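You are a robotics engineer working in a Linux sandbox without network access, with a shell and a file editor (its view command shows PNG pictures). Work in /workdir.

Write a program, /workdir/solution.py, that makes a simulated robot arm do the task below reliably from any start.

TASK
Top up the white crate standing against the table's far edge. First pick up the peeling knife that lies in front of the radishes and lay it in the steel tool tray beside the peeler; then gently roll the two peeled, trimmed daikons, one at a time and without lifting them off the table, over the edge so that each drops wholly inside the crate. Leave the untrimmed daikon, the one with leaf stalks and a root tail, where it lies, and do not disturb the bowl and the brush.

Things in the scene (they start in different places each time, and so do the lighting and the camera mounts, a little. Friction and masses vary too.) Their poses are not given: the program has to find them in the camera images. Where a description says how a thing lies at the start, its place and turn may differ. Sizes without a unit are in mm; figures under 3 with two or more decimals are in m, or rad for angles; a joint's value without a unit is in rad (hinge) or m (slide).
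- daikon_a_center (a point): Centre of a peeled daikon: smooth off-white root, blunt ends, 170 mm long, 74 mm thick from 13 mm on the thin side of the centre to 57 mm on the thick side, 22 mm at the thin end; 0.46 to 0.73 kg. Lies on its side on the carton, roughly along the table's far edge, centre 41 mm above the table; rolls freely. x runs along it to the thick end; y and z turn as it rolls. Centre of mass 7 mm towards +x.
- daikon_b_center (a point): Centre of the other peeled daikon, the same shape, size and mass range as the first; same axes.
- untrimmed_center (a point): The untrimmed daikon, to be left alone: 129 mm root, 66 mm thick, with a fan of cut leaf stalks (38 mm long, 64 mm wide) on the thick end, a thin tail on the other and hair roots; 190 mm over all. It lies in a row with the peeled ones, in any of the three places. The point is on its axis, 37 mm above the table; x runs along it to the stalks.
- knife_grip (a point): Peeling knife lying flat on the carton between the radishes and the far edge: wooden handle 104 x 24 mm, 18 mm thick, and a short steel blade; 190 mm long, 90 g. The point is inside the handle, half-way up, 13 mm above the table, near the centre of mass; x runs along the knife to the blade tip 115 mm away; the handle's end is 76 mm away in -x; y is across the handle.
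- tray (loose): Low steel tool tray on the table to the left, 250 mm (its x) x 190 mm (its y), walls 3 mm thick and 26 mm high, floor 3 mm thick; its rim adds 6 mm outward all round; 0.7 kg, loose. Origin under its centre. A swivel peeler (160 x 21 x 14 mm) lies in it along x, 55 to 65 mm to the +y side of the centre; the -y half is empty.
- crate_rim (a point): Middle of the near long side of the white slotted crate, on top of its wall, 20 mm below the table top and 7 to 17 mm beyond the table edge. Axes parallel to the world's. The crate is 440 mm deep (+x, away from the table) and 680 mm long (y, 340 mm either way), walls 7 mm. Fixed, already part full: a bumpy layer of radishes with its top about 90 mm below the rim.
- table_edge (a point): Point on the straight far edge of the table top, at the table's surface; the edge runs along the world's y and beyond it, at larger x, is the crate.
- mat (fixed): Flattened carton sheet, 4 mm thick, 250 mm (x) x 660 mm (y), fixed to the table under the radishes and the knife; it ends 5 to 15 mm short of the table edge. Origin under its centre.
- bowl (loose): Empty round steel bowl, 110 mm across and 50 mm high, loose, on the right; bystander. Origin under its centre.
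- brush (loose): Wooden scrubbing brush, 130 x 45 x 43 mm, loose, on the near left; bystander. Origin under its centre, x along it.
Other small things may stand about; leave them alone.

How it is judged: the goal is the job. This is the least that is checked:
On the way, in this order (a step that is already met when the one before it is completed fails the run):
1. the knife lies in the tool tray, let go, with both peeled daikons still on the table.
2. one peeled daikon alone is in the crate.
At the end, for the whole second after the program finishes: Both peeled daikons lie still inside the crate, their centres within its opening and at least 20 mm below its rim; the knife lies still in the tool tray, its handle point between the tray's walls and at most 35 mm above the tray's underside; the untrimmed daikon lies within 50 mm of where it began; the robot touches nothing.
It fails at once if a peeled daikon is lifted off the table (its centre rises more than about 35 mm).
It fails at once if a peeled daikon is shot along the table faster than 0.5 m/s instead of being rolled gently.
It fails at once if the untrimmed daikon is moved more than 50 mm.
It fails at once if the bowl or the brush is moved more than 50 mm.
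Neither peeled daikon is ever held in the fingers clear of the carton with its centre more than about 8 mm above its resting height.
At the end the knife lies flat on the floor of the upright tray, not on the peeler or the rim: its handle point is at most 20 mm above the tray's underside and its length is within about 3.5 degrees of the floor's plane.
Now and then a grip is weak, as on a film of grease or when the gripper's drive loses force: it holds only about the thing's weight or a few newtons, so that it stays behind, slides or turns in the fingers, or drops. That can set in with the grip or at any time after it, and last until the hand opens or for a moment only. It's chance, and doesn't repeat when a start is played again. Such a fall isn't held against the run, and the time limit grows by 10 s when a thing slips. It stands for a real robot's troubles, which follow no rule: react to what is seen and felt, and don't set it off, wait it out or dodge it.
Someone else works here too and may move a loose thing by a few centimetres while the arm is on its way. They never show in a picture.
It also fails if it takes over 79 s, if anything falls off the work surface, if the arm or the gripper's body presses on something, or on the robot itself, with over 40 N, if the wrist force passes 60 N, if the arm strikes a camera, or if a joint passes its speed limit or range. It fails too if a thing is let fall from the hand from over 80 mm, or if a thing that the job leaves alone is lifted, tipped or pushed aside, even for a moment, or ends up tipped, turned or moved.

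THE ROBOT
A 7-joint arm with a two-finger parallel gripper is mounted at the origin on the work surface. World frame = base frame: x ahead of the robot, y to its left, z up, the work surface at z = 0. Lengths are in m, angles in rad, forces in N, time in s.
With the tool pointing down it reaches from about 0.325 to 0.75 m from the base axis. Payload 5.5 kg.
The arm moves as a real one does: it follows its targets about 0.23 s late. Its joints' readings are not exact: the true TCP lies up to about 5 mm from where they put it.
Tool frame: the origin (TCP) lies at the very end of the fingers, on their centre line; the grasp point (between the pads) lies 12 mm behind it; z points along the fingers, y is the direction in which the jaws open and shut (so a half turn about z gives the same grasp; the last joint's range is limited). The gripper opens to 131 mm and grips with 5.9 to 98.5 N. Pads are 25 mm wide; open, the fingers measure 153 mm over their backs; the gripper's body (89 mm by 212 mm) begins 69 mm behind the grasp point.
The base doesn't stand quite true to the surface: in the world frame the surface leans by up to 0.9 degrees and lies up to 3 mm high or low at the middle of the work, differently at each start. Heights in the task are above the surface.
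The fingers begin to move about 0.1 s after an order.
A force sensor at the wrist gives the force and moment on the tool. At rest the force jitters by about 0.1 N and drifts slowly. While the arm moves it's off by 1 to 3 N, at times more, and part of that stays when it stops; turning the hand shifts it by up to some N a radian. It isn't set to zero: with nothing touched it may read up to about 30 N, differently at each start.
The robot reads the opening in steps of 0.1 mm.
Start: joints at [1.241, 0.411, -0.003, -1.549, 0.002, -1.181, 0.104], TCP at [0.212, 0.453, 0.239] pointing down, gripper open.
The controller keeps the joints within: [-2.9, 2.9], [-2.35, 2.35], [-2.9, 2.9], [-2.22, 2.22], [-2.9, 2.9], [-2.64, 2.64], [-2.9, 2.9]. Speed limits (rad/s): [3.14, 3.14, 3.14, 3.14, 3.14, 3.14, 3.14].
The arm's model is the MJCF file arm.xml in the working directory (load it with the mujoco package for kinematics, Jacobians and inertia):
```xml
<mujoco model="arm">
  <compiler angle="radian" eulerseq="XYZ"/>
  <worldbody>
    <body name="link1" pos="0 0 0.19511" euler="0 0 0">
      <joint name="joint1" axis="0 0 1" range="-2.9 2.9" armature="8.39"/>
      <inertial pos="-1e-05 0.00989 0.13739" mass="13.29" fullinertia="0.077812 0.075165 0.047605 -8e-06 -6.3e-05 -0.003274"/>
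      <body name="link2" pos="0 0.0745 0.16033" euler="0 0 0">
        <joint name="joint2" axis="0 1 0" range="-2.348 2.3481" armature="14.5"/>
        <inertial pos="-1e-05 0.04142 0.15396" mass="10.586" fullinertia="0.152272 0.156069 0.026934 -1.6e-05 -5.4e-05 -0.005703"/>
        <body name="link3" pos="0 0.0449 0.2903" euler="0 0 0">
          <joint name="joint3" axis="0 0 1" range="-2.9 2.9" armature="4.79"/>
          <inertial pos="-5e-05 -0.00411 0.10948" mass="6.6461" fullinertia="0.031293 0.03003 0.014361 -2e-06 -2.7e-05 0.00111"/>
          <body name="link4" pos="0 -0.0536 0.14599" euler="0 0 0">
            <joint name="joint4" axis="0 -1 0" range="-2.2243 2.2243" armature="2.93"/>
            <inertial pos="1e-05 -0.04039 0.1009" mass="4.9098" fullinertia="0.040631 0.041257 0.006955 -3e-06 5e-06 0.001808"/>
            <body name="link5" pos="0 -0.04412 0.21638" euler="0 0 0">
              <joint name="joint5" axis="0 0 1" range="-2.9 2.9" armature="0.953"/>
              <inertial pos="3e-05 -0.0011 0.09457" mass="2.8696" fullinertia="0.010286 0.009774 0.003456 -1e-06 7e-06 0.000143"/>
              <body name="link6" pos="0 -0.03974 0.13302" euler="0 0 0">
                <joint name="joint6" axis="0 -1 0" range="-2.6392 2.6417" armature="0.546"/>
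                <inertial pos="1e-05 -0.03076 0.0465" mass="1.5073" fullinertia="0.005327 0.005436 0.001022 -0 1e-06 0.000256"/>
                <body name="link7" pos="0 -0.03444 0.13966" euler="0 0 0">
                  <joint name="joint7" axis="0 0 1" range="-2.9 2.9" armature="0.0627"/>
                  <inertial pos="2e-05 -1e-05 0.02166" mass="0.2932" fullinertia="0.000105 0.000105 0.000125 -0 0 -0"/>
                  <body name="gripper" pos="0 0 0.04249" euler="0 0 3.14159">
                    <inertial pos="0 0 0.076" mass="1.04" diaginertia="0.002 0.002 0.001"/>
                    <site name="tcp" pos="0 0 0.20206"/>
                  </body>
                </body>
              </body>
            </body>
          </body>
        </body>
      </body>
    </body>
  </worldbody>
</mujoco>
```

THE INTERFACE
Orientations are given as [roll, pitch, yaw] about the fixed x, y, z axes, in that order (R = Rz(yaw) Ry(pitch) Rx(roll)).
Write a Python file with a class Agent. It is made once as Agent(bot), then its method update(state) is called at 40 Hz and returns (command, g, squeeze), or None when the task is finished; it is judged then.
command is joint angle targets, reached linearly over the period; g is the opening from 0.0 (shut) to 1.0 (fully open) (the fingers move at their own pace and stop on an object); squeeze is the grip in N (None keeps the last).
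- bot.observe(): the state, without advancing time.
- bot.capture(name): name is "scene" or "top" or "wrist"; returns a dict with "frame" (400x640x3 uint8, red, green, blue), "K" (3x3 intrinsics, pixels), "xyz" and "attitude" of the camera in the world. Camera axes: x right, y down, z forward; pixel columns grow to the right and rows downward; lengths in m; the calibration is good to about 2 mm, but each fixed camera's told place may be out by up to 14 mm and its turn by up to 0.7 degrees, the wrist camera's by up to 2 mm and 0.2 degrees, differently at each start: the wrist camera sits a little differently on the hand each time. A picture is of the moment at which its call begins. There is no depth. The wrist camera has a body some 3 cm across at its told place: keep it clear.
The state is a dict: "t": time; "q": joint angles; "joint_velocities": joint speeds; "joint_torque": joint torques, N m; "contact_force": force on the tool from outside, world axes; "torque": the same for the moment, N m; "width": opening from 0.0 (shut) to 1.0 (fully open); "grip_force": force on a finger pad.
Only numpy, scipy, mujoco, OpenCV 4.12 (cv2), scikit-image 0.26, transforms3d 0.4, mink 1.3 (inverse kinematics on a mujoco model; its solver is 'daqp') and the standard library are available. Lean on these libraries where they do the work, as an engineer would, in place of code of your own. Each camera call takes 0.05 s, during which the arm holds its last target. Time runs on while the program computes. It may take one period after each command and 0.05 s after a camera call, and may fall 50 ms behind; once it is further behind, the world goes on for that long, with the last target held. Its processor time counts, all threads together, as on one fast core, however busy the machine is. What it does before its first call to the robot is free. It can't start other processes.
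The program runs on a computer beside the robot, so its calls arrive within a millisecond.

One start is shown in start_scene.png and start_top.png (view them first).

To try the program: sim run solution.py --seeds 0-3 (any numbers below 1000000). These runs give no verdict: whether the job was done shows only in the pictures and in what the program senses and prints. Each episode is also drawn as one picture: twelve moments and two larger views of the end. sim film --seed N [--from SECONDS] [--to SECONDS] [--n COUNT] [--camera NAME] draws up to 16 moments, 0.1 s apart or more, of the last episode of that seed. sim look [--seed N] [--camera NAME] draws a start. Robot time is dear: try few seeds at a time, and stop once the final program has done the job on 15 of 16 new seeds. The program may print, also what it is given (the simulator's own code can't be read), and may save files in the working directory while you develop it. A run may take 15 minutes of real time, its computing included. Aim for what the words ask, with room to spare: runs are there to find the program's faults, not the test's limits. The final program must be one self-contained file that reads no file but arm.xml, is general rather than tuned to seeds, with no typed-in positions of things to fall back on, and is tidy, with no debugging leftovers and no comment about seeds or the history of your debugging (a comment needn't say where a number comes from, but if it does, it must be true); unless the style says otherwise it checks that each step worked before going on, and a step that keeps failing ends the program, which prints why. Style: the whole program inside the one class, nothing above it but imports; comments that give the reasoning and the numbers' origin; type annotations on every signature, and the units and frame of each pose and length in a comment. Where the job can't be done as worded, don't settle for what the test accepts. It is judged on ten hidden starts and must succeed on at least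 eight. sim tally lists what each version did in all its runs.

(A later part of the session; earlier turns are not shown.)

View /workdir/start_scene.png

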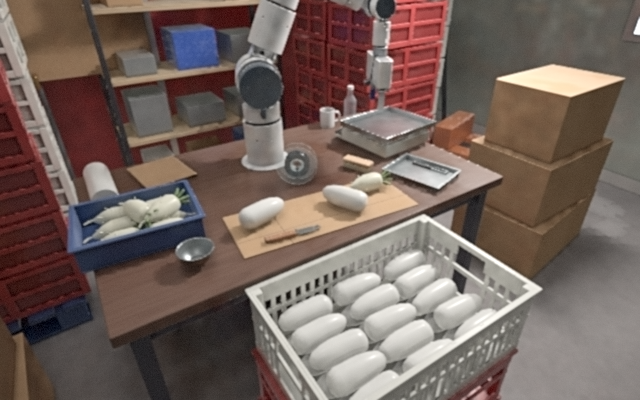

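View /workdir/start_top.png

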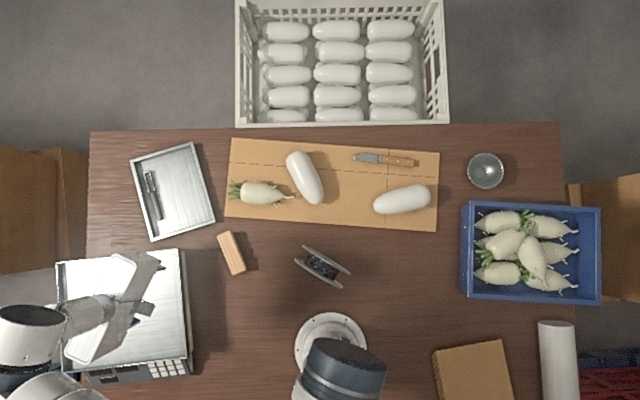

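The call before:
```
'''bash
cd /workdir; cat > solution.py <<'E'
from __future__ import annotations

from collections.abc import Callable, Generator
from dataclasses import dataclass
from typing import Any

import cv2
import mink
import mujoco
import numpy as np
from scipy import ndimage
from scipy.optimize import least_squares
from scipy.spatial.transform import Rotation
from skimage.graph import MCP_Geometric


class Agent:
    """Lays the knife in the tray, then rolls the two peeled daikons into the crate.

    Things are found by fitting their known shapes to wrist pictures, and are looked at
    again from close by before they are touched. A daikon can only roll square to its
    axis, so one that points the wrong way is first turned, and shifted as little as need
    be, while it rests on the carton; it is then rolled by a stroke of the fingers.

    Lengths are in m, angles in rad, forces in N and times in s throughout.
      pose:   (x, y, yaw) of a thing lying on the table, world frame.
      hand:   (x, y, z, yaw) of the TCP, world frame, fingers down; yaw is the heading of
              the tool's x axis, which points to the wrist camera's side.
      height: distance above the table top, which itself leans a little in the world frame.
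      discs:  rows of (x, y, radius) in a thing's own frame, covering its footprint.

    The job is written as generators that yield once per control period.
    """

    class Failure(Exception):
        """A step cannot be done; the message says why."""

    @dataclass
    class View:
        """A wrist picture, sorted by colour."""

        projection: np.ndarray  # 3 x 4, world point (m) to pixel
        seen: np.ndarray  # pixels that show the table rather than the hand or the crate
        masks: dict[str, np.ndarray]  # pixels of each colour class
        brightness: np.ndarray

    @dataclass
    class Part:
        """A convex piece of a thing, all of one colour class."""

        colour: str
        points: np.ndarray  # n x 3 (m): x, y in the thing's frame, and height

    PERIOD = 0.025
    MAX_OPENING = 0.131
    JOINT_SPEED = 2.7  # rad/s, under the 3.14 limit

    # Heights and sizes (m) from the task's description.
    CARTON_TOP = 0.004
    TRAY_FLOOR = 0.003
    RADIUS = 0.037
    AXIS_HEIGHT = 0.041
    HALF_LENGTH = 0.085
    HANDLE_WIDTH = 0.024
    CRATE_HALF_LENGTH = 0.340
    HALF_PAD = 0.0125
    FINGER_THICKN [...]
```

        """Hand (x, y, yaw) and opening with the two fingers side by side behind a daikon."""
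        pose = self.poses[name]
        direction = self._roll_direction(pose)
        behind = self.RADIUS + self.STROKE_GAP + self.HALF_PAD
        xy = self._to_world(pose, (self.STROKE_ALONG, 0.0)) - behind * direction
        return np.array([*xy, np.arctan2(direction[1], direction[0])]), self.STROKE_OPENING

    def _reachable_yaw(self, xy: np.ndarray, axis: float, prefer: float) -> float:
        """The hand yaw along an axis that is nearest the preferred one within the last joint's range."""
        # With the fingers down the last joint stands at about the bearing less the yaw.
        yaws = self._wrap(axis) + np.pi * np.arange(-1, 2)
        yaws = yaws[np.abs(yaws - np.arctan2(xy[1], xy[0])) < 2.5]
        return float(yaws[np.argmin(np.abs(yaws - prefer))])

    def _roll_direction(self, poses: np.ndarray) -> np.ndarray:
        """Unit vectors (world x, y) square to daikons' axes, towards the crate's side."""
        yaw = poses[..., 2]
        return np.stack([np.sin(yaw), -np.cos(yaw)], -1) * np.where(np.sin(yaw) < 0, -1.0, 1.0)[..., None]

    def _landing(self, poses: np.ndarray) -> np.ndarray:
        """World y (m) at which daikons rolled from these poses come down, 60 mm past the edge."""
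        direction = self._roll_direction(poses)
        slope = direction[..., 1] / np.maximum(direction[..., 0], 0.1)
        return poses[..., 1] + slope * (self.edge_x + 0.06 - poses[..., 0])

    def _lane_shortfall(self, room: np.ndarray, poses: np.ndarray) -> np.ndarray:
        """How poor it is to roll from each pose (n x 3): 0 is all that is wished, 1 just passes."""
        direction = self._roll_direction(poses)
        run = (self.edge_x - poses[:, 0]) / np.maximum(direction[:, 0], 0.1)
        lane = np.repeat(poses[None], 9, axis=0)
        lane[..., :2] += np.minimum(np.arange(9)[:, None] * 0.022, run)[..., None] * direction
        hands = np.c_[self._to_world(poses, (self.STROKE_ALONG, 0.0))
                      - (self.RADIUS + self.STROKE_GAP + self.HALF_PAD) * direction,
                      np.arctan2(direction[:, 1], direction[:, 0])]
        fingers = self._clearance(room, hands, self._finger_discs(0.0, self.STROKE_OPENING))
        landing = self._landing(poses)
        to_crate_end = self.CRATE_HALF_LENGTH - self.HALF_LENGTH - np.abs(landing - self.crate_y)
        # Each entry is (value, wished, passable).
        criteria = [(self._clearance(room, lane, self.daikon_discs).min(axis=0), 0.026, 0.012),
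                    (fingers, 0.016, 0.006),
                    (self._body_clearance(hands, 0.0), 0.020, 0.005),
                    (to_crate_end, 0.070, 0.040),
                    (-np.abs(hands[:, 2]), -np.radians(6.0), -np.radians(17.0))]
        # A daikon that came down on top of the other could stay above the rim.
        criteria += [(np.abs(landing - other), 0.190, 0.160) for other in self.landings]
        return np.max([np.maximum((wished - value) / (wished - passable), 0.0)
                       for value, wished, passable in criteria], axis=0)

    def _can_roll(self, name: str) -> bool:
        pose = self.poses[name]
        # Off the carton or near the edge there is little way left to stray, and a turn is
        # the greater risk, so more is let pass.
        committed = not self._inside("carton", pose[:2], 0.125, 0.33) or pose[0] > self.edge_x - 0.05
        return bool(self._lane_shortfall(self._room(without=name), pose[None])[0] <= (2.0 if committed else 1.0))

    def _plan_turn(self, name: str, grip: np.ndarray, opening: float) -> tuple[np.ndarray | None, float]:
        """Path of poses that takes a gripped daikon to a good lane, and its cost."""
        pose, room = self.poses[name], self._room(without=name)
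        along = self._to_local(pose, grip[:2])[0]
        lattice = self._lattice(pose, turns=21)
        discs = np.vstack([self.daikon_discs, self._finger_discs(along, opening)])
        clearance = np.minimum(self._clearance(room, lattice, discs), self._body_clearance(lattice, along))
        # Its weight must stay well on the table and, if it starts on the carton, on that.
        supported = lattice[..., 0] < max(self.edge_x - 0.06, pose[0] + 0.001)
        if self._inside("carton", pose[:2], 0.125, 0.33):
            inset = np.minimum(np.array([0.125, 0.33]) - np.abs(self._to_local(self.poses["carton"], pose[:2])),
                               (0.035, 0.060)) - 0.002
            supported &= self._inside("carton", lattice[..., :2], 0.125 - inset[0], 0.33 - inset[1])
        last_joint = np.arctan2(lattice[..., 1], lattice[..., 0]) - (grip[2] + lattice[..., 2] - pose[2])
        allowed = supported & (np.abs(last_joint) < 2.7)
        goals = allowed & (self._roll_direction(lattice)[..., 0] > np.cos(np.radians(15.0)))
        shortfall = np.full(goals.shape, np.inf)
        shortfall[goals] = self._lane_shortfall(room, lattice[goals])
        # Goals stay short of the passing mark, to allow for the error of the turn itself.
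        goal_cost = np.where(shortfall < 0.8, 0.15 * shortfall, np.inf)
        return self._route(lattice, np.where(allowed, clearance, np.nan), goal_cost)

    def _difficulty(self, name: str) -> float:
        """Ranks the daikons: taking the easier first makes room for the other."""
        if len(self._daikons()) == 1 or self._can_roll(name):
            return 0.0
        try:
            return self._plan_turn(name, *self._daikon_grip(name))[1]
        except self.Failure:
            return np.inf

    def _lattice(self, pose: np.ndarray, turns: int) -> np.ndarray:
        """Grid of poses centred on a pose, reaching 0.1 m in x, 0.14 m in y and some turn steps."""
        steps = np.mgrid[-17:18, -23:24, -turns:turns + 1]
        return pose + np.moveaxis(steps, 0, -1) * (self.SHIFT_STEP, self.SHIFT_STEP, self.TURN_STEP)

    def _route(self, lattice: np.ndarray, clearance: np.ndarray,
               goal_cost: np.ndarray) -> tuple[np.ndarray | None, float]:
        """Cheapest path of poses from the lattice's centre, and its cost in m of free travel.

        Things may start almost touching, so closeness is priced rather than forbidden: the
        path then leaves a neighbour the quickest way and never goes nearer than it began.
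        A clearance of NaN bars a pose.
        """
        centre = tuple(size // 2 for size in clearance.shape)
        price = 1.0 + (np.maximum(0.022 - clearance, 0.0) / 0.005) ** 2
        price[~(clearance >= min(clearance[centre] - 0.003, 0.004))] = np.inf
        price[centre] = 1.0
        graph = MCP_Geometric(price)
        total = graph.find_costs([centre])[0] * self.SHIFT_STEP + goal_cost
        goal = np.unravel_index(np.argmin(total), total.shape)
        if not np.isfinite(total[goal]):
            return None, np.inf
        path = lattice[tuple(np.transpose(graph.traceback(goal)))]
        # Smoothing takes out the lattice's staircase; the padding keeps both ends in place.
        padded = np.pad(path, ((4, 4), (0, 0)), mode="edge")
        return ndimage.gaussian_filter1d(padded, 1.0, axis=0, mode="nearest"), float(total[goal])

    def _carrying(self, path: np.ndarray) -> np.ndarray:
        """Hand poses that take the gripped thing along a path of poses at an even height."""
        xy = self._to_world(path, self._to_local(path[0], self.hand[:2]))
        z = self.hand[2] + self._z(xy, 0.0) - self._z(self.hand[:2], 0.0)
        return np.c_[xy, z, self.hand[3] + path[:, 2] - path[0, 2]]

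    def _finger_discs(self, along: float, opening: float) -> np.ndarray:
        """Discs of two fingers that straddle a frame's x axis at some place along it."""
        radius = self.FINGER_THICKNESS / 2.0
        return np.array([(along + x, side * (opening / 2.0 + radius), radius)
                         for x in (-0.008, 0.0, 0.008) for side in (-1, 1)])

    def _body_clearance(self, poses: np.ndarray, along: float) -> np.ndarray:
        """Room (m) between tall things and the 89 x 212 mm body, which lies across these poses."""
        discs = np.array([(along, y, 0.050) for y in (-0.062, 0.0, 0.062)])
        return self._clearance(self.body_room, poses, discs)

    def _room(self, without: str = "", only: list[str] | None = None) -> np.ndarray:
        """Map of the signed distance (m) to the nearest obstacle on the table."""
        envelope = np.array(self.UNTRIMMED_ENVELOPE)
        profile = np.array(self.PEELED_PROFILE)
        outlines = {"untrimmed": [np.vstack([envelope, envelope[::-1] * (1, -1)])],
                    "knife": [self._box(-0.076, 0.115, -0.013, 0.015, 0, 0)[:4, :2]],
                    # The four walls with their rim, and the strip in which the peeler lies.
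                    "tray": [self._box(*bounds, 0, 0)[:4, :2] for bounds in (
                        (-0.131, 0.131, 0.092, 0.101), (-0.131, 0.131, -0.101, -0.092),
                        (0.122, 0.131, -0.101, 0.101), (-0.131, -0.122, -0.101, 0.101),
                        (-0.100, 0.100, 0.044, 0.076))]}
        outlines |= {name: [np.vstack([profile, profile[::-1] * (1, -1)])] for name in self._daikons()}
        solid = np.zeros(self.MAP_SHAPE, np.uint8) if only else self.clutter.astype(np.uint8)
        for name in only or [name for name in outlines if name in self.poses and name != without]:
            for outline in outlines[name]:
                cells = (self._to_world(self.poses[name], outline) - self.MAP_ORIGIN) / self.CELL
                cv2.fillPoly(solid, [np.round(cells[:, ::-1]).astype(np.int32)], 1)
        return self._signed_distance(solid > 0) * self.CELL

    def _clearance(self, room: np.ndarray, poses: np.ndarray, discs: np.ndarray) -> np.ndarray:
        """Least distance (m) from discs to any obstacle, for each of an array of poses."""
        x, y = ((poses[..., i] - self.MAP_ORIGIN[i]) / self.CELL + 0.5 for i in range(2))
        cos, sin = np.cos(poses[..., 2]) / self.CELL, np.sin(poses[..., 2]) / self.CELL
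        least = np.full(poses.shape[:-1], np.inf)
        for along, across, radius in discs:
            cell = ((x + along * cos - across * sin).astype(int), (y + along * sin + across * cos).astype(int))
            least = np.minimum(least, room.flat[np.ravel_multi_index(cell, room.shape, mode="clip")] - radius)
        return least

    # ------------------------------------------------------------------ seeing

    def _capture(self) -> Agent.View:
        """Takes a wrist picture and sorts its pixels by colour."""
        state = self.bot.observe()
        shot = self.bot.capture("wrist")
        projection = self._projection(shot)
        # Logarithms of colour ratios do not change with exposure or shade; the added 12
        # grey levels keep the noise of dark pixels from passing for colour.
        image = cv2.GaussianBlur(shot["frame"].astype(np.float32), (0, 0), 0.7)
        log = np.log(image + 12.0)
        red, yellow, brightness = log[..., 0] - log[..., 1], log[..., 1] - log[..., 2], image[..., 1]
        if self.carton_chroma is None:
            # The carton is the largest bright brown thing. Its colour takes up the tint of the light.
            brown = (red > 0.08) & (yellow > 0.15) & (brightness > np.median(brightness))
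            self.carton_chroma = np.array([np.median(red[brown]), np.median(yellow[brown])])
        red, yellow = red - self.carton_chroma[0], yellow - self.carton_chroma[1]
        # Measured from the carton's (red, yellow): peeled daikon (-0.16, -0.18), steel a
        # little beyond that, handle (+0.09, 0), table (+0.07, -0.08). Limits lie about midway.
        masks = {"carton": (yellow > -0.04) & (red > -0.08),
                 "handle": (red > 0.04) & (yellow > -0.045),
                 "pale": red < -0.085,
                 "steel": (red + yellow < -0.24) & (red < -0.07),
                 "green": (red < -0.15) & (yellow > -0.07),
                 "blue": yellow < -0.4}

        hidden = np.zeros(red.shape, np.uint8)
        tcp, rotation = self._forward(state["q"])
        inner = state["width"] * self.MAX_OPENING / 2.0
        # The fingers, and the body from where it begins 81 mm behind the TCP; tool frame.
        for box in (self._box(-0.015, 0.015, inner, inner + 0.012, -0.081, 0.0),
                    self._box(-0.015, 0.015, -inner - 0.012, -inner, -0.081, 0.0),
                    self._box(-0.200, 0.026, -0.200, 0.200, -0.082, -0.081)):
            self._paint(hidden, projection, tcp + box @ rotation.T, 4)
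        if self.edge_x is not None:
            beyond = self._box(self.edge_x - 0.003, self.edge_x + 0.3, -2.0, 2.0, 0.0, 0.0)
            horizon = np.linalg.solve(self._homography(projection, 0.0), np.vstack(
                [np.indices(red.shape)[::-1].reshape(2, -1), np.ones(red.size)]))
            hidden[(horizon[1] / horizon[2] * self.CELL + self.MAP_ORIGIN[0] > self.edge_x - 0.003).reshape(red.shape)] = 1
        return self.View(projection, hidden == 0, masks, brightness)

    def _find_all(self, wanted: list[str]) -> list[str]:
        """Searches one picture for everything; returns the wanted things that are missing."""
        view = self._capture()
        if "carton" not in self.poses:
            carton = self._locate(view, "carton")
            if carton is None:
                return ["carton"]
            self._fit_table(view, carton)
        if self.crate_y is None:
            if not self._find_crate(view):
                return ["crate"]
            view = self._capture()  # now with all beyond the table's edge masked out
        missing = []
        for name in wanted + ["knife"]:
            pose = self._locate(view, name)
            if pose is None:
                missing.append(name)
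                if name == "knife":
                    self.poses.pop(name, None)
                continue
            self.poses[name] = pose
            # What has been explained cannot be found again as something else.
            if name != "tray":
                taken = self._silhouette(view, name, 1)
                view.masks["pale"] &= ~taken
                view.masks["steel"] &= ~taken
        self._map_clutter(view)
        return [name for name in missing if name in wanted]

    def _look(self, target: str) -> bool:
        """Updates the things in view, which someone may have moved; tells whether the target is seen."""
        view, found = self._capture(), False
        for name, pose in list(self.poses.items()):
            if name == "carton" or (name == "knife" and self.in_hand is not None):
                continue
            if name == target or self._share_in_view(view, name, pose) > 0.5:
                seen = self._locate(view, name, pose, (0.07, 0.07), 0.8)
                if seen is not None:
                    self.poses[name] = seen
                    found |= name == target
        self._map_clutter(view)
        return found

    def _locate(self, view: Agent.View, name: str, near: np.ndarray | None = None,
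                reach: tuple[float, float] = (0.0, 0.0), swing: float = np.pi) -> np.ndarray | None:
        """Pose of a thing, anywhere or within a reach (world x, y) and a swing of yaw of a pose.

        Each part's footprint, with a band round it that must be of another colour, is
        matched against an overhead view at every yaw; the best match is then refined.
        """
        parts, cell = self.shapes[name], 2 * self.CELL
        size = max(np.linalg.norm(part.points[:, :2], axis=1).max() for part in parts)
        half = int(size / cell) + 4
        low, high = np.zeros(2, int), np.array(self.MAP_SHAPE) // 2
        if near is not None:
            low = np.clip((near[:2] - reach - self.MAP_ORIGIN) / cell, 0, high - 1).astype(int)
            high = np.clip((near[:2] + reach - self.MAP_ORIGIN) / cell + 1, low + 1, high).astype(int)
        layers = []
        for part in parts:
            # Hidden pixels count neither for nor against.
            votes = np.where(view.masks[part.colour], 1.0, -1.0) * view.seen
            layer = np.pad(self._overhead(view, votes, part.points[:, 2].mean())[::2, ::2], half)
            layers.append(layer[low[0]:high[0] + 2 * half, low[1]:high[1] + 2 * half])
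        # The carton and the tray look the same after half a turn.
        swing = min(swing, np.pi / 2) if name in ("carton", "tray") else swing
        best, guess = -np.inf, None
        for yaw in (0.0 if near is None else near[2]) + np.arange(-swing, swing, 0.012 / size):
            score = 0.0
            for part, layer in zip(parts, layers):
                inside = np.zeros((2 * half + 1, 2 * half + 1), np.uint8)
                corners = self._to_world(np.array([0.0, 0.0, yaw]), part.points[:, :2]) / cell + half
                cv2.fillConvexPoly(inside, cv2.convexHull(np.round(corners[:, ::-1]).astype(np.int32)), 1)
                band = cv2.dilate(inside, np.ones((7, 7), np.uint8)) - inside
                template = (inside / inside.sum() - band / band.sum()) / (2 * len(parts))
                score = score + cv2.matchTemplate(layer, template.astype(np.float32), cv2.TM_CCORR)
            if score.max() > best:
                best = score.max()
                guess = np.array([*((np.unravel_index(score.argmax(), score.shape) + low) * cell + self.MAP_ORIGIN), yaw])
        pose, agreement = self._fit(view, name, guess)
        return pose if best > 0.2 and agreement > self.AGREEMENT[name.split()[-1]] else None

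    AGREEMENT = {"carton": 0.5, "tray": 0.5, "knife": 0.35, "untrimmed": 0.4, "daikon": 0.65}

    def _fit(self, view: Agent.View, name: str, pose: np.ndarray) -> tuple[np.ndarray, float]:
        """Refines a pose on the thing's outline; also gives the share of the outline that agrees."""
        fields = [self._edge_field(view, part) for part in self.shapes[name]]
        for tolerance in (4.0, 1.5):  # pixels
            rims = [self._rim(view, part, pose) for part in self.shapes[name]]
            if sum(map(len, rims)) < 15:
                return pose, 0.0

            def misfit(trial: np.ndarray) -> np.ndarray:
                return np.concatenate([self._sample(field, self._project(view.projection, self._place(trial, rim)))
                                       for field, rim in zip(fields, rims)])

            # The weak pull towards the start holds any direction that the visible outline leaves free.
            start = pose
            pose = least_squares(lambda trial: np.r_[misfit(trial), (trial - start) * (50.0, 50.0, 4.0)], start,
                                 loss="cauchy", f_scale=tolerance, x_scale=(0.001, 0.001, 0.01),
                                 diff_step=1e-4, xtol=1e-4, max_nfev=15).x
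        return pose, float(np.mean(np.abs(misfit(pose)) < 2.5))

    def _fit_table(self, view: Agent.View, carton: np.ndarray) -> None:
        """Gets the table's height and lean from the perspective of the carton, whose size is known."""
        part = self.shapes["carton"][0]
        field, rim = self._edge_field(view, part), self._rim(view, part, carton)

        def misfit(trial: np.ndarray) -> np.ndarray:
            self.plane = trial[3:]
            edges = self._sample(field, self._project(view.projection, self._place(trial[:3], rim)))
            return np.r_[edges, self.plane / (0.004, 0.010, 0.010)]  # drawn towards level by the stated spread

        best = least_squares(misfit, np.r_[carton, 0.0, 0.0, 0.0], loss="cauchy", x_scale=0.002, max_nfev=30).x
        self.poses["carton"], self.plane = best[:3], best[3:]

    def _find_crate(self, view: Agent.View) -> bool:
        """Finds the table's far edge and the white rim that runs just beyond it."""
        x = self.MAP_ORIGIN[0] + self.CELL * np.arange(self.MAP_SHAPE[0])
        y = self.MAP_ORIGIN[1] + self.CELL * np.arange(self.MAP_SHAPE[1])
        carton = self.poses["carton"]
        # The brown of table and carton ends at the edge; floor and crate are grey.
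        grey = self._overhead(view, view.masks["steel"], 0.0)[:, np.abs(y - carton[1]) < 0.3].mean(axis=1)
        step = np.correlate(grey, np.r_[-np.ones(6), np.ones(6)] / 6.0, "same") * (x > carton[0] + 0.1)
        edge_x = x[np.argmax(step)] - self.CELL / 2.0
        band = (x > edge_x + 0.008) & (x < edge_x + 0.018)
        rim = self._overhead(view, np.log(view.brightness + 12.0), -0.020)[band].mean(axis=0)
        # The rim's two ends are steps of brightness one crate length (with its lip) apart.
        rise = np.correlate(rim, np.r_[-np.ones(8), np.ones(8)] / 8.0, "same")
        length = round(2 * (self.CRATE_HALF_LENGTH + 0.007) / self.CELL)
        rise_near, fall_near = ndimage.maximum_filter1d(rise, 9), ndimage.maximum_filter1d(-rise, 9)
        ends = np.minimum(rise_near[:-length], fall_near[length:])
        if step.max() < 0.5 or ends.max() < 0.1:
            return False
        self.edge_x = float(edge_x)
        self.crate_y = float(y[np.flatnonzero(ends == ends.max())].mean() + length * self.CELL / 2.0)
        return True

    def _map_clutter(self, view: Agent.View) -> None:
        """Maps whatever else stands on the table: bowl, brush, boxes and strangers."""
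        known = np.any([self._silhouette(view, name, 5) for name in self.poses if name != "carton"], axis=0)
        on_carton = self._silhouette(view, "carton", 4)
        lit = view.brightness > 0.75 * np.median(view.brightness[on_carton]) if on_carton.any() else False
        wood = view.masks["carton"] & ~on_carton & lit
        foreign = (view.masks["steel"] | wood) & ~known & view.seen
        height = 0.02  # about half that of the bowl and the brush
        seen = self._overhead(view, view.seen, height) > 0.99
        cells = np.moveaxis(np.indices(self.MAP_SHAPE), 0, -1) * self.CELL + self.MAP_ORIGIN
        depth, side = np.moveaxis(self._to_local(self.poses["carton"], cells), -1, 0)
        # The bare strip in front of the carton is left out: glare on it would pass for steel.
        lanes = (depth > 0.12) & (np.abs(side) < 0.33)
        # The blue box is higher than the gripper's body rides, and so may be anything
        # between the carton and the robot but the wooden brush.
        behind = (depth < -0.15) & (np.abs(side) < 0.25)
        solid = (self._overhead(view, foreign, height) > 0.5) & ~lanes
        tall = solid & ((self._overhead(view, view.masks["blue"], height) > 0.5)
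                        | (behind & (self._overhead(view, wood, height) < 0.5)))
        for layer, found in ((self.clutter, solid), (self.tall, tall)):
            # Anything under 14 mm across is a fringe of something known.
            layer[seen] = cv2.morphologyEx(found.astype(np.uint8), cv2.MORPH_OPEN, np.ones((7, 7), np.uint8))[seen]
        self.body_room = self._signed_distance(self.tall) * self.CELL

    def _edge_field(self, view: Agent.View, part: Agent.Part) -> np.ndarray:
        """Signed distance (pixels) to the border of a part's colour."""
        return cv2.GaussianBlur(self._signed_distance(view.masks[part.colour]), (0, 0), 0.8)

    def _rim(self, view: Agent.View, part: Agent.Part, pose: np.ndarray, visible: bool = True) -> np.ndarray:
        """Points (thing's frame, m) every 3 mm along a part's outline as the camera sees it."""
        pixels = self._project(view.projection, self._place(pose, part.points))
        order = cv2.convexHull(pixels.astype(np.float32), returnPoints=False).ravel()
        corners = part.points[np.r_[order, order[0]]]
        length = np.r_[0.0, np.cumsum(np.linalg.norm(np.diff(corners, axis=0), axis=1))]
        rim = self._resample(corners, length, np.arange(0.0, length[-1], 0.003))
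        return rim[self._in_view(view, self._place(pose, rim))] if visible else rim

    def _in_view(self, view: Agent.View, points: np.ndarray) -> np.ndarray:
        """Which world points (m) show in the picture."""
        column, row = self._project(view.projection, points).T
        return ndimage.map_coordinates(view.seen[3:-3, 3:-3], [row - 3, column - 3], order=0)

    def _share_in_view(self, view: Agent.View, name: str, pose: np.ndarray) -> float:
        return float(np.mean(self._in_view(view, self._place(pose, self.shapes[name][0].points))))

    def _silhouette(self, view: Agent.View, name: str, margin: int) -> np.ndarray:
        """The pixels that a thing covers, widened by a margin in pixels."""
        covered = np.zeros(view.seen.shape, np.uint8)
        for part in self.shapes[name]:
            self._paint(covered, view.projection, self._place(self.poses[name], part.points), margin)
        return covered > 0

    def _paint(self, image: np.ndarray, projection: np.ndarray, points: np.ndarray, margin: int) -> None:
        """Fills the picture of the convex hull of world points (m), widened by a margin in pixels."""
        hull = cv2.convexHull(np.round(self._project(projection, points)).astype(np.int32))
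        cv2.fillConvexPoly(image, hull, 1)
        cv2.polylines(image, [hull], True, 1, 2 * margin)

    def _overhead(self, view: Agent.View, image: np.ndarray, height: float) -> np.ndarray:
        """An image redrawn on the map, taking all that it shows to lie at one height."""
        return cv2.warpPerspective(image.astype(np.float32), self._homography(view.projection, height),
                                   self.MAP_SHAPE[::-1], flags=cv2.INTER_LINEAR | cv2.WARP_INVERSE_MAP)

    def _homography(self, projection: np.ndarray, height: float) -> np.ndarray:
        """From a map cell (column, row) at some height to a pixel."""
        x, y = self.MAP_ORIGIN
        z = self._seen_z(np.array(self.MAP_ORIGIN), height)
        return projection @ np.array([[0.0, self.CELL, x], [self.CELL, 0.0, y],
                                      [self.CELL * self.plane[2], self.CELL * self.plane[1], z], [0.0, 0.0, 1.0]])

    @staticmethod
    def _projection(shot: dict[str, Any]) -> np.ndarray:
        to_camera = Rotation.from_euler("xyz", shot["attitude"]).as_matrix().T
        return np.asarray(shot["K"]) @ np.c_[to_camera, -to_camera @ shot["xyz"]]

    @staticmethod
    def _project(projection: np.ndarray, points: np.ndarray) -> np.ndarray:
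        """Pixels (column, row) of world points (m)."""
        rays = points @ projection[:, :3].T + projection[:, 3]
        return rays[:, :2] / np.maximum(rays[:, 2:], 0.01)

    @staticmethod
    def _sample(image: np.ndarray, pixels: np.ndarray) -> np.ndarray:
        return ndimage.map_coordinates(image, pixels.T[::-1], output=float, order=1, mode="nearest")

    @staticmethod
    def _signed_distance(mask: np.ndarray) -> np.ndarray:
        """Distance in cells to a mask's border: positive outside, negative inside."""
        outside, inside = (cv2.distanceTransform(side.astype(np.uint8), cv2.DIST_L2, 5) for side in (~mask, mask))
        return np.clip(np.where(mask, 0.5 - inside, outside - 0.5), -500.0, 500.0)

    # ------------------------------------------------------------------ moving

    def _hover(self, name: str, choose: Callable[[], tuple[np.ndarray, float]],
               abort: Callable[[], bool] | None = None) -> Generator[None, None, np.ndarray | None]:
        """Goes above the chosen hand (x, y, yaw), and chooses again until a look there agrees.

        Returns the last choice, or None if the thing is not seen or the move was aborted.
        """
        for attempt in range(4):
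            target, opening = choose()
            if self.in_hand is None:
                self.opening = opening
            shift = np.linalg.norm(target[:2] - self.hand[:2])
            if attempt and shift < 0.012 and abs(target[2] - self.hand[3]) < 0.15:
                return target
            yield from self._rise()
            if not (yield from self._move(np.array([*target[:2], self._z(target[:2], self.HOVER), target[2]]), abort)):
                return None
            yield from self._settle(0.004)
            if not self._look(name):
                return None
        return None

    def _lower(self, target: np.ndarray, z: float,
               abort: Callable[[], bool] | None = None) -> Generator[None, None, bool]:
        """Goes straight down to a world z at a hand (x, y, yaw); False if something is in the way."""
        force = self._force()
        yield from self._move(np.array([*target[:2], self.hand[2], target[2]]))
        self.grip_xy = target[:2]
        # The wrist sensor is off by up to 3 N in motion; 7 N is a real contact.
        clear = yield from self._move(np.array([*target[:2], z, target[2]]), slowness=1.5, abort=lambda: bool(
            self._force()[2] - force[2] > 7.0 or (abort is not None and abort())))
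        if clear:
            yield from self._settle(0.003)
        return clear

    def _touch_down(self, target: np.ndarray, expected: float,
                    abort: Callable[[], bool] | None = None) -> Generator[None, None, float | None]:
        """Goes down at a hand (x, y, yaw) until it touches; returns the TCP's world z there."""
        if not (yield from self._lower(target, expected + 0.007, abort)):
            return None
        force = self._force()
        # At 12 mm/s the arm's lag carries the force to about 15 N before the retreat takes hold.
        while self.hand[2] > expected - 0.014:
            if self._force()[2] - force[2] > 3.0:
                return float(self._measured_hand()[2])
            self._aim(self.hand - (0.0, 0.0, 0.012 * self.PERIOD, 0.0))
            yield
        return None

    def _move_z(self, z: float) -> Generator[None, None, None]:
        """Sets a world z for the TCP at once; for steps of a few millimetres."""
        self._aim(np.array([*self.hand[:2], z, self.hand[3]]))
        yield from self._wait(0.15)

    def _rise(self, height: float = HOVER) -> Generator[None, None, None]:
        z = float(self._z(self.hand[:2], height))
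        if self.hand[2] < z - 0.005:
            yield from self._move(np.array([*self.hand[:2], z, self.hand[3]]))

    def _move(self, goal: np.ndarray, abort: Callable[[], bool] | None = None,
              slowness: float = 1.0) -> Generator[None, None, bool]:
        """Moves the hand in a straight line, with least jerk; False if aborted."""
        start = self.hand.copy()
        distance = np.linalg.norm(goal[:3] - start[:3])
        swing = np.arctan2(goal[1], goal[0]) - np.arctan2(start[1], start[0])
        twist = max(abs(goal[3] - start[3] - swing), abs(goal[3] - start[3]))
        # A least-jerk move peaks at 1.875 times its mean speed and at 5.77 d / T^2. Limits:
        # 0.6 m/s and 1.6 m/s^2 for the TCP, 2.3 rad/s and 10 rad/s^2 for the last joint.
        duration = slowness * max(1.875 * distance / 0.6, np.sqrt(5.77 * distance / 1.6),
                                  1.875 * twist / 2.3, np.sqrt(5.77 * twist / 10.0))
        u = np.linspace(0.0, 1.0, int(duration / self.PERIOD) + 2)[1:, None]
        return (yield from self._send(start + (goal - start) * u ** 3 * (10 - 15 * u + 6 * u ** 2), abort))

    def _follow(self, path: np.ndarray, speed: float,
                abort: Callable[[], bool] | None = None) -> Generator[None, None, bool]:
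        """Follows hand poses at a speed (m/s), with turning weighed as on the planning lattice."""
        steps = np.diff(path, axis=0) * (1.0, 1.0, 1.0, self.SHIFT_STEP / self.TURN_STEP)
        return (yield from self._play(path, np.r_[0.0, np.cumsum(np.linalg.norm(steps, axis=1))] / speed, abort))

    def _play(self, path: np.ndarray, times: np.ndarray,
              abort: Callable[[], bool] | None) -> Generator[None, None, bool]:
        """Passes through hand poses at given times, easing in and out over 0.2 s."""
        clock = ndimage.uniform_filter1d(np.clip(np.arange(-0.1, times[-1] + 0.15, self.PERIOD), 0.0, times[-1]),
                                         9, mode="nearest")
        return (yield from self._send(self._resample(path, times, clock), abort))

    def _send(self, hands: np.ndarray, abort: Callable[[], bool] | None) -> Generator[None, None, bool]:
        """Commands one hand pose per period. On abort the arm is held where it actually is."""
        for hand in hands:
            if abort is not None and abort():
                self._aim(self._measured_hand())
                yield
                return False
            self._aim(hand)
            yield
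        return True

    def _aim(self, hand: np.ndarray) -> None:
        """Sets the joint targets for a hand pose."""
        self.hand = np.array(hand, float)
        self.tcp_task.set_target(mink.SE3.from_rotation_and_translation(
            mink.SO3.from_rpy_radians(np.pi, 0.0, self.hand[3]), self.hand[:3]))
        for _ in range(2):
            self.ik.integrate_inplace(mink.solve_ik(self.ik, [self.tcp_task, self.elbow_task], 1.0, "daqp",
                                                    damping=1e-6, limits=self.ik_limits), 1.0)
        step = self.ik.q - self.command
        self.command = self.command + step / max(1.0, np.abs(step).max() / (self.JOINT_SPEED * self.PERIOD))

    def _settle(self, tolerance: float = 0.002) -> Generator[None, None, None]:
        """Waits, 0.8 s at most, for the lagging arm to come within a tolerance (m) of its target."""
        for _ in range(32):
            error = self._measured_hand() - self.hand
            if np.linalg.norm(error[:3]) < tolerance and abs(error[3]) < 5.0 * tolerance:
                return
            yield

    def _wait(self, duration: float) -> Generator[None, None, None]:
        for _ in range(round(duration / self.PERIOD)):
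            yield

    def _close(self, squeeze: float) -> Generator[None, None, None]:
        """Shuts the fingers and waits until they have stopped."""
        self.opening, self.squeeze = 0.0, squeeze
        yield from self._wait(0.2)  # they start 0.1 s late
        for _ in range(12):
            before = self._width()
            yield from self._wait(0.1)
            if abs(self._width() - before) < 0.0005:
                return

    def _width(self) -> float:
        """Measured opening (m)."""
        return float(self.state["width"]) * self.MAX_OPENING

    def _force(self) -> np.ndarray:
        """Wrist force (N, world axes). It has an unknown offset, so only its changes mean anything."""
        return np.array(self.state["contact_force"])

    def _forward(self, q: np.ndarray) -> tuple[np.ndarray, np.ndarray]:
        """The TCP's world position (m) and rotation matrix at these joint angles."""
        self.data.qpos[:] = q
        mujoco.mj_kinematics(self.model, self.data)
        tcp = self.data.site("tcp")
        return tcp.xpos.copy(), tcp.xmat.reshape(3, 3).copy()

    def _measured_hand(self) -> np.ndarray:
        position, rotation = self._forward(self.state["q"])
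        yaw = np.arctan2(rotation[1, 0], rotation[0, 0])
        # Of the equivalent yaws, the one that the first and last joints really amount to.
        rough = self.state["q"][0] - self.state["q"][6]
        return np.array([*position, rough + self._wrap(yaw - rough)])

    # ------------------------------------------------------------------ geometry

    def _seen_z(self, xy: np.ndarray, height: float | np.ndarray) -> np.ndarray:
        """World z (m) at a height above the table at world (x, y), as the camera has it."""
        return self.plane[0] + (xy - np.array([0.5, 0.0])) @ self.plane[1:] + height

    def _z(self, xy: np.ndarray, height: float | np.ndarray) -> np.ndarray:
        """The same for the fingertips, corrected by what they have felt."""
        return self._seen_z(xy, height) + self.touch_offset

    def _place(self, pose: np.ndarray, points: np.ndarray) -> np.ndarray:
        """World points (m) of a thing's own points (x, y, height)."""
        xy = self._to_world(pose, points[:, :2])
        return np.column_stack([xy, self._seen_z(xy, points[:, 2])])

    def _inside(self, name: str, xy: np.ndarray, half_x: float, half_y: float) -> np.ndarray:
        """Whether world (x, y) points lie in a rectangle centred on a thing."""
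        return np.all(np.abs(self._to_local(self.poses[name], xy)) < (half_x, half_y), axis=-1)

    @staticmethod
    def _to_world(pose: np.ndarray, xy: np.ndarray | tuple[float, float]) -> np.ndarray:
        """World (x, y) of points in a pose's frame; either argument may be an array of them."""
        x, y = np.moveaxis(np.asarray(xy), -1, 0)
        cos, sin = np.cos(pose[..., 2]), np.sin(pose[..., 2])
        return pose[..., :2] + np.stack([cos * x - sin * y, sin * x + cos * y], -1)

    @staticmethod
    def _to_local(pose: np.ndarray, xy: np.ndarray) -> np.ndarray:
        """World (x, y) points in a pose's frame."""
        cos, sin = np.cos(pose[2]), np.sin(pose[2])
        return (xy - pose[:2]) @ np.array([[cos, -sin], [sin, cos]])

    @staticmethod
    def _wrap(angle: float) -> float:
        return (angle + np.pi) % (2 * np.pi) - np.pi

    @staticmethod
    def _resample(rows: np.ndarray, at: np.ndarray, wanted: np.ndarray) -> np.ndarray:
        return np.column_stack([np.interp(wanted, at, column) for column in rows.T])

    @staticmethod
    def _box(x0: float, x1: float, y0: float, y1: float, z0: float, z1: float) -> np.ndarray:
        """A box's eight corners (m), the first four going round its bottom."""
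        return np.array([(x, y, z) for z in (z0, z1) for x, y in ((x0, y0), (x1, y0), (x1, y1), (x0, y1))])

    @staticmethod
    def _lathe(profile: tuple[tuple[float, float], ...], height: float) -> np.ndarray:
        """Points (m) on a round body whose axis runs along x at some height."""
        angles = np.linspace(0.0, 2 * np.pi, 24, endpoint=False)
        return np.array([(x, r * np.cos(a), height + r * np.sin(a)) for x, r in profile for a in angles])
E
python - <<'E'
import re
s=open('/workdir/solution.py').read()
s=s.replace("""            beyond = self._box(self.edge_x - 0.003, self.edge_x + 0.3, -2.0, 2.0, 0.0, 0.0)
            horizon = np.linalg.solve(self._homography(projection, 0.0), np.vstack(
                [np.indices(red.shape)[::-1].reshape(2, -1), np.ones(red.size)]))
            hidden[(horizon[1] / horizon[2] * self.CELL + self.MAP_ORIGIN[0] > self.edge_x - 0.003).reshape(red.shape)] = 1
""","""            # The white of the crate would merge with a daikon, so all beyond the edge is left out.
            table = np.zeros(self.MAP_SHAPE, np.uint8)
            table[:int((self.edge_x - self.MAP_ORIGIN[0]) / self.CELL) - 1] = 1
            hidden |= 1 - cv2.warpPerspective(table, self._homography(projection, 0.0), red.shape[::-1],
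                                              flags=cv2.INTER_NEAREST)
""")
s=s.replace("""        self.tall = np.zeros(self.MAP_SHAPE, bool)  # those the gripper's body could hit
""","""        self.tall = np.zeros(self.MAP_SHAPE, bool)  # those the gripper's body could hit
        self.body_room = np.ones(self.MAP_SHAPE)  # distance to the tall ones (m)
        self.in_hand = None
""")
open('/workdir/solution.py','w').write(s)
E
cat > dev/dbg.py <<'E'

import pickle as _pk, time as _tm
_Real = Agent
class _Bot:
    def __init__(s,b): s.b=b; s.shots=[]
    def observe(s): return s.b.observe()
    def capture(s,n):
        st=s.b.observe(); c=s.b.capture(n); s.shots.append(dict(c,name=n,state=st)); return c
class Agent(_Real):
    def __init__(s,bot):
        s.rec=_Bot(bot); s.log=[]; s.msgs=[]; s.nshot=0; s.notes=[]
        super().__init__(s.rec)
        s.rec.capture('top')
    def _say(s,t): s.msgs.append((s.state['t'],t)); super()._say(t)
    def _touch_down(s,target,expected,*a,**k):
        r=yield from super()._touch_down(target,expected,*a,**k)
        print(f"   touch {None if r is None else round((r-expected)*1e3,1)} mm, plane {np.round(s.plane*1e3,1)} edge {s.edge_x:.3f} crate {s.crate_y:.3f}"); return r
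    def _fit(s,view,name,pose):
        r=super()._fit(view,name,pose); s.notes.append((len(s.rec.shots)-1,name,r[0],r[1])); return r
    def _turn(s,name,grip):
        p=s.poses[name].copy(); t=s.state['t']; yield from super()._turn(name,grip)
        d=s.poses[name]-p; print(f"   turn {t:.1f}-{s.state['t']:.1f} dx {d[0]*1e3:.0f} dy {d[1]*1e3:.0f} dyaw {np.degrees(d[2]):.0f}")
    def update(s,st):
        try: r=super().update(st)
        except Exception:
            import traceback; traceback.print_exc(); r=None
        for sh in s.rec.shots[s.nshot:]:
            sh.update(poses={k:v.copy() for k,v in s.poses.items()},plane=s.plane.copy(),clutter=np.packbits(s.clutter),tall=np.packbits(s.tall),edge=s.edge_x,crate=s.crate_y,chroma=s.carton_chroma)
        s.nshot=len(s.rec.shots)
        s.log.append(np.r_[st['t'],s.hand,s._measured_hand(),st['contact_force'],st['width']*.131,st['grip_force']])
        if r is None:
            tag='%d'%(_tm.time_ns()//1000); print('   dump',tag)
            _pk.dump(dict(shots=s.rec.shots,log=np.array(s.log),msgs=s.msgs,notes=s.notes),open(f'dev/r_{tag}.pkl','wb'))
        return r
E
cat > dev/go.sh <<'E'
#!/bin/bash
cd /workdir; cat solution.py dev/dbg.py > dev/run.py; sim run dev/run.py --seeds $1 | tee dev/last.txt
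python - <<'P'
import re,os
seed=None
for l in open('dev/last.txt'):
    m=re.match(r'seed (\d+):',l)
    if m: seed=m[1]
    m=re.search(r'dump (\d+)',l)
    if m: os.rename(f'dev/r_{m[1]}.pkl',f'dev/s{seed}.pkl')
P
E
chmod +x dev/go.sh
cat > dev/off.py <<'E'
import sys,pickle,glob,time,cv2,numpy as np
sys.path.insert(0,'.')
from solution import Agent
np.set_printoptions(precision=3,suppress=True,linewidth=200)
class Bot:
    def __init__(s,sh): s.sh=sh
    def observe(s): return s.sh['state']
    def capture(s,n): return s.sh
def draw(a,sh,poses):
    im=np.ascontiguousarray(sh['frame'][...,::-1]);P=a._projection(sh)
    for n,p in poses.items():
        for part in a.shapes[n]:
            h=cv2.convexHull(np.round(np.clip(a._project(P,a._place(p,part.points)),-5000,5000)*8).astype(np.int32))
            cv2.polylines(im,[h],True,(0,255,0),1,cv2.LINE_AA,3)
    if 'untrimmed' in poses:
        e=np.array(a.UNTRIMMED_ENVELOPE);e=np.vstack([e,e[::-1]*(1,-1)]);e=np.c_[e,np.full(len(e),.037)]
        cv2.polylines(im,[np.round(np.clip(a._project(P,a._place(poses['untrimmed'],e)),-5000,5000)*8).astype(np.int32)],True,(0,0,255),1,cv2.LINE_AA,3)
    return im
def grid(o,n=3):
    o=list(o)
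    while len(o)%n:o.append(o[0]*0)
    return np.vstack([np.hstack(o[i:i+n]) for i in range(0,len(o),n)])
def masks(v):
    im=np.zeros((400,640,3),np.uint8)
    for k,c in dict(carton=(60,120,160),handle=(0,0,255),pale=(255,255,255),steel=(255,200,150),green=(0,255,0),blue=(255,0,0)).items(): im[v.masks[k]]=c
    im[~v.seen]//=3
    return im
def room(a):
    r=a._room();im=np.dstack([(r<0)*255]*3).astype(np.uint8);im[a.tall]=(0,0,255)
    return cv2.resize(im[::-1,::-1],(640,267))
if __name__=='__main__':
    F=sorted(glob.glob('dev/old/d_*.pkl'));o=[]
    for f,i,w in((F[4],0,.3),(F[0],3,1),(F[2],3,1)):
        sh=pickle.load(open(f,'rb'))[0][i];sh['state']=dict(q=sh['q'],width=w,t=0)
        a=Agent(Bot(sh));t=time.process_time()
        fit=a._fit
        def f2(v,n,p): r=fit(v,n,p);print(n,r);return r
        a._fit=f2
        print(a._find_all(['tray','untrimmed','first daikon','second daikon']),time.process_time()-t,a.plane,a.edge_x,a.crate_y)
        o+=[draw(a,sh,a.poses),masks(a._capture()),np.pad(room(a),((0,133),(0,0),(0,0)))]
    cv2.imwrite('m0.png',grid(o))
E
python dev/off.py
```

View /workdir/m0.png

```text
carton (array([0.476, 0.023, 0.273]), 0.7985347985347986)
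tray (array([0.496, 0.513, 0.186]), 0.6068702290076335)
untrimmed (array([0.415, 0.02 , 2.014]), 0.7445652173913043)
first daikon (array([ 0.476, -0.19 , -1.597]), 0.7839506172839507)
second daikon (array([0.413, 0.213, 0.473]), 0.646551724137931)
knife (array([ 0.595, -0.097,  2.018]), 0.8461538461538461)
['second daikon'] 0.8012573779999999 [ 0.006 -0.09  -0.035] 0.693 -0.059
carton (array([0.482, 0.007, 0.16 ]), 0.7947269303201506)
tray (array([ 0.329,  0.173, -1.526]), 0.3815028901734104)
untrimmed (array([0.412, 0.217, 1.787]), 0.6894409937888198)
first daikon (array([ 0.479, -0.14 , -1.309]), 0.8988095238095238)
second daikon (array([0.45 , 0.084, 0.265]), 0.9808917197452229)
knife (array([ 0.588, -0.142,  1.814]), 0.893491124260355)
['tray'] 0.885483842 [ 0.003 -0.047 -0.019] 0.691 -0.029000000000000026
carton (array([ 0.519, -0.018, -0.083]), 0.9368600682593856)
tray (array([ 0.475,  0.509, -0.065]), 0.9)
untrimmed (array([0.49 , 0.198, 1.737]), 0.7810945273631841)
first daikon (array([ 0.51 , -0.018,  0.94 ]), 1.0)
second daikon (array([ 0.484, -0.226, -2.065]), 1.0)
knife (array([0.546, 0.169, 0.714]), 0.8273809523809523)
[] 0.8372520570000002 [-0.002 -0.006 -0.004] 0.6869999999999999 -0.067
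```

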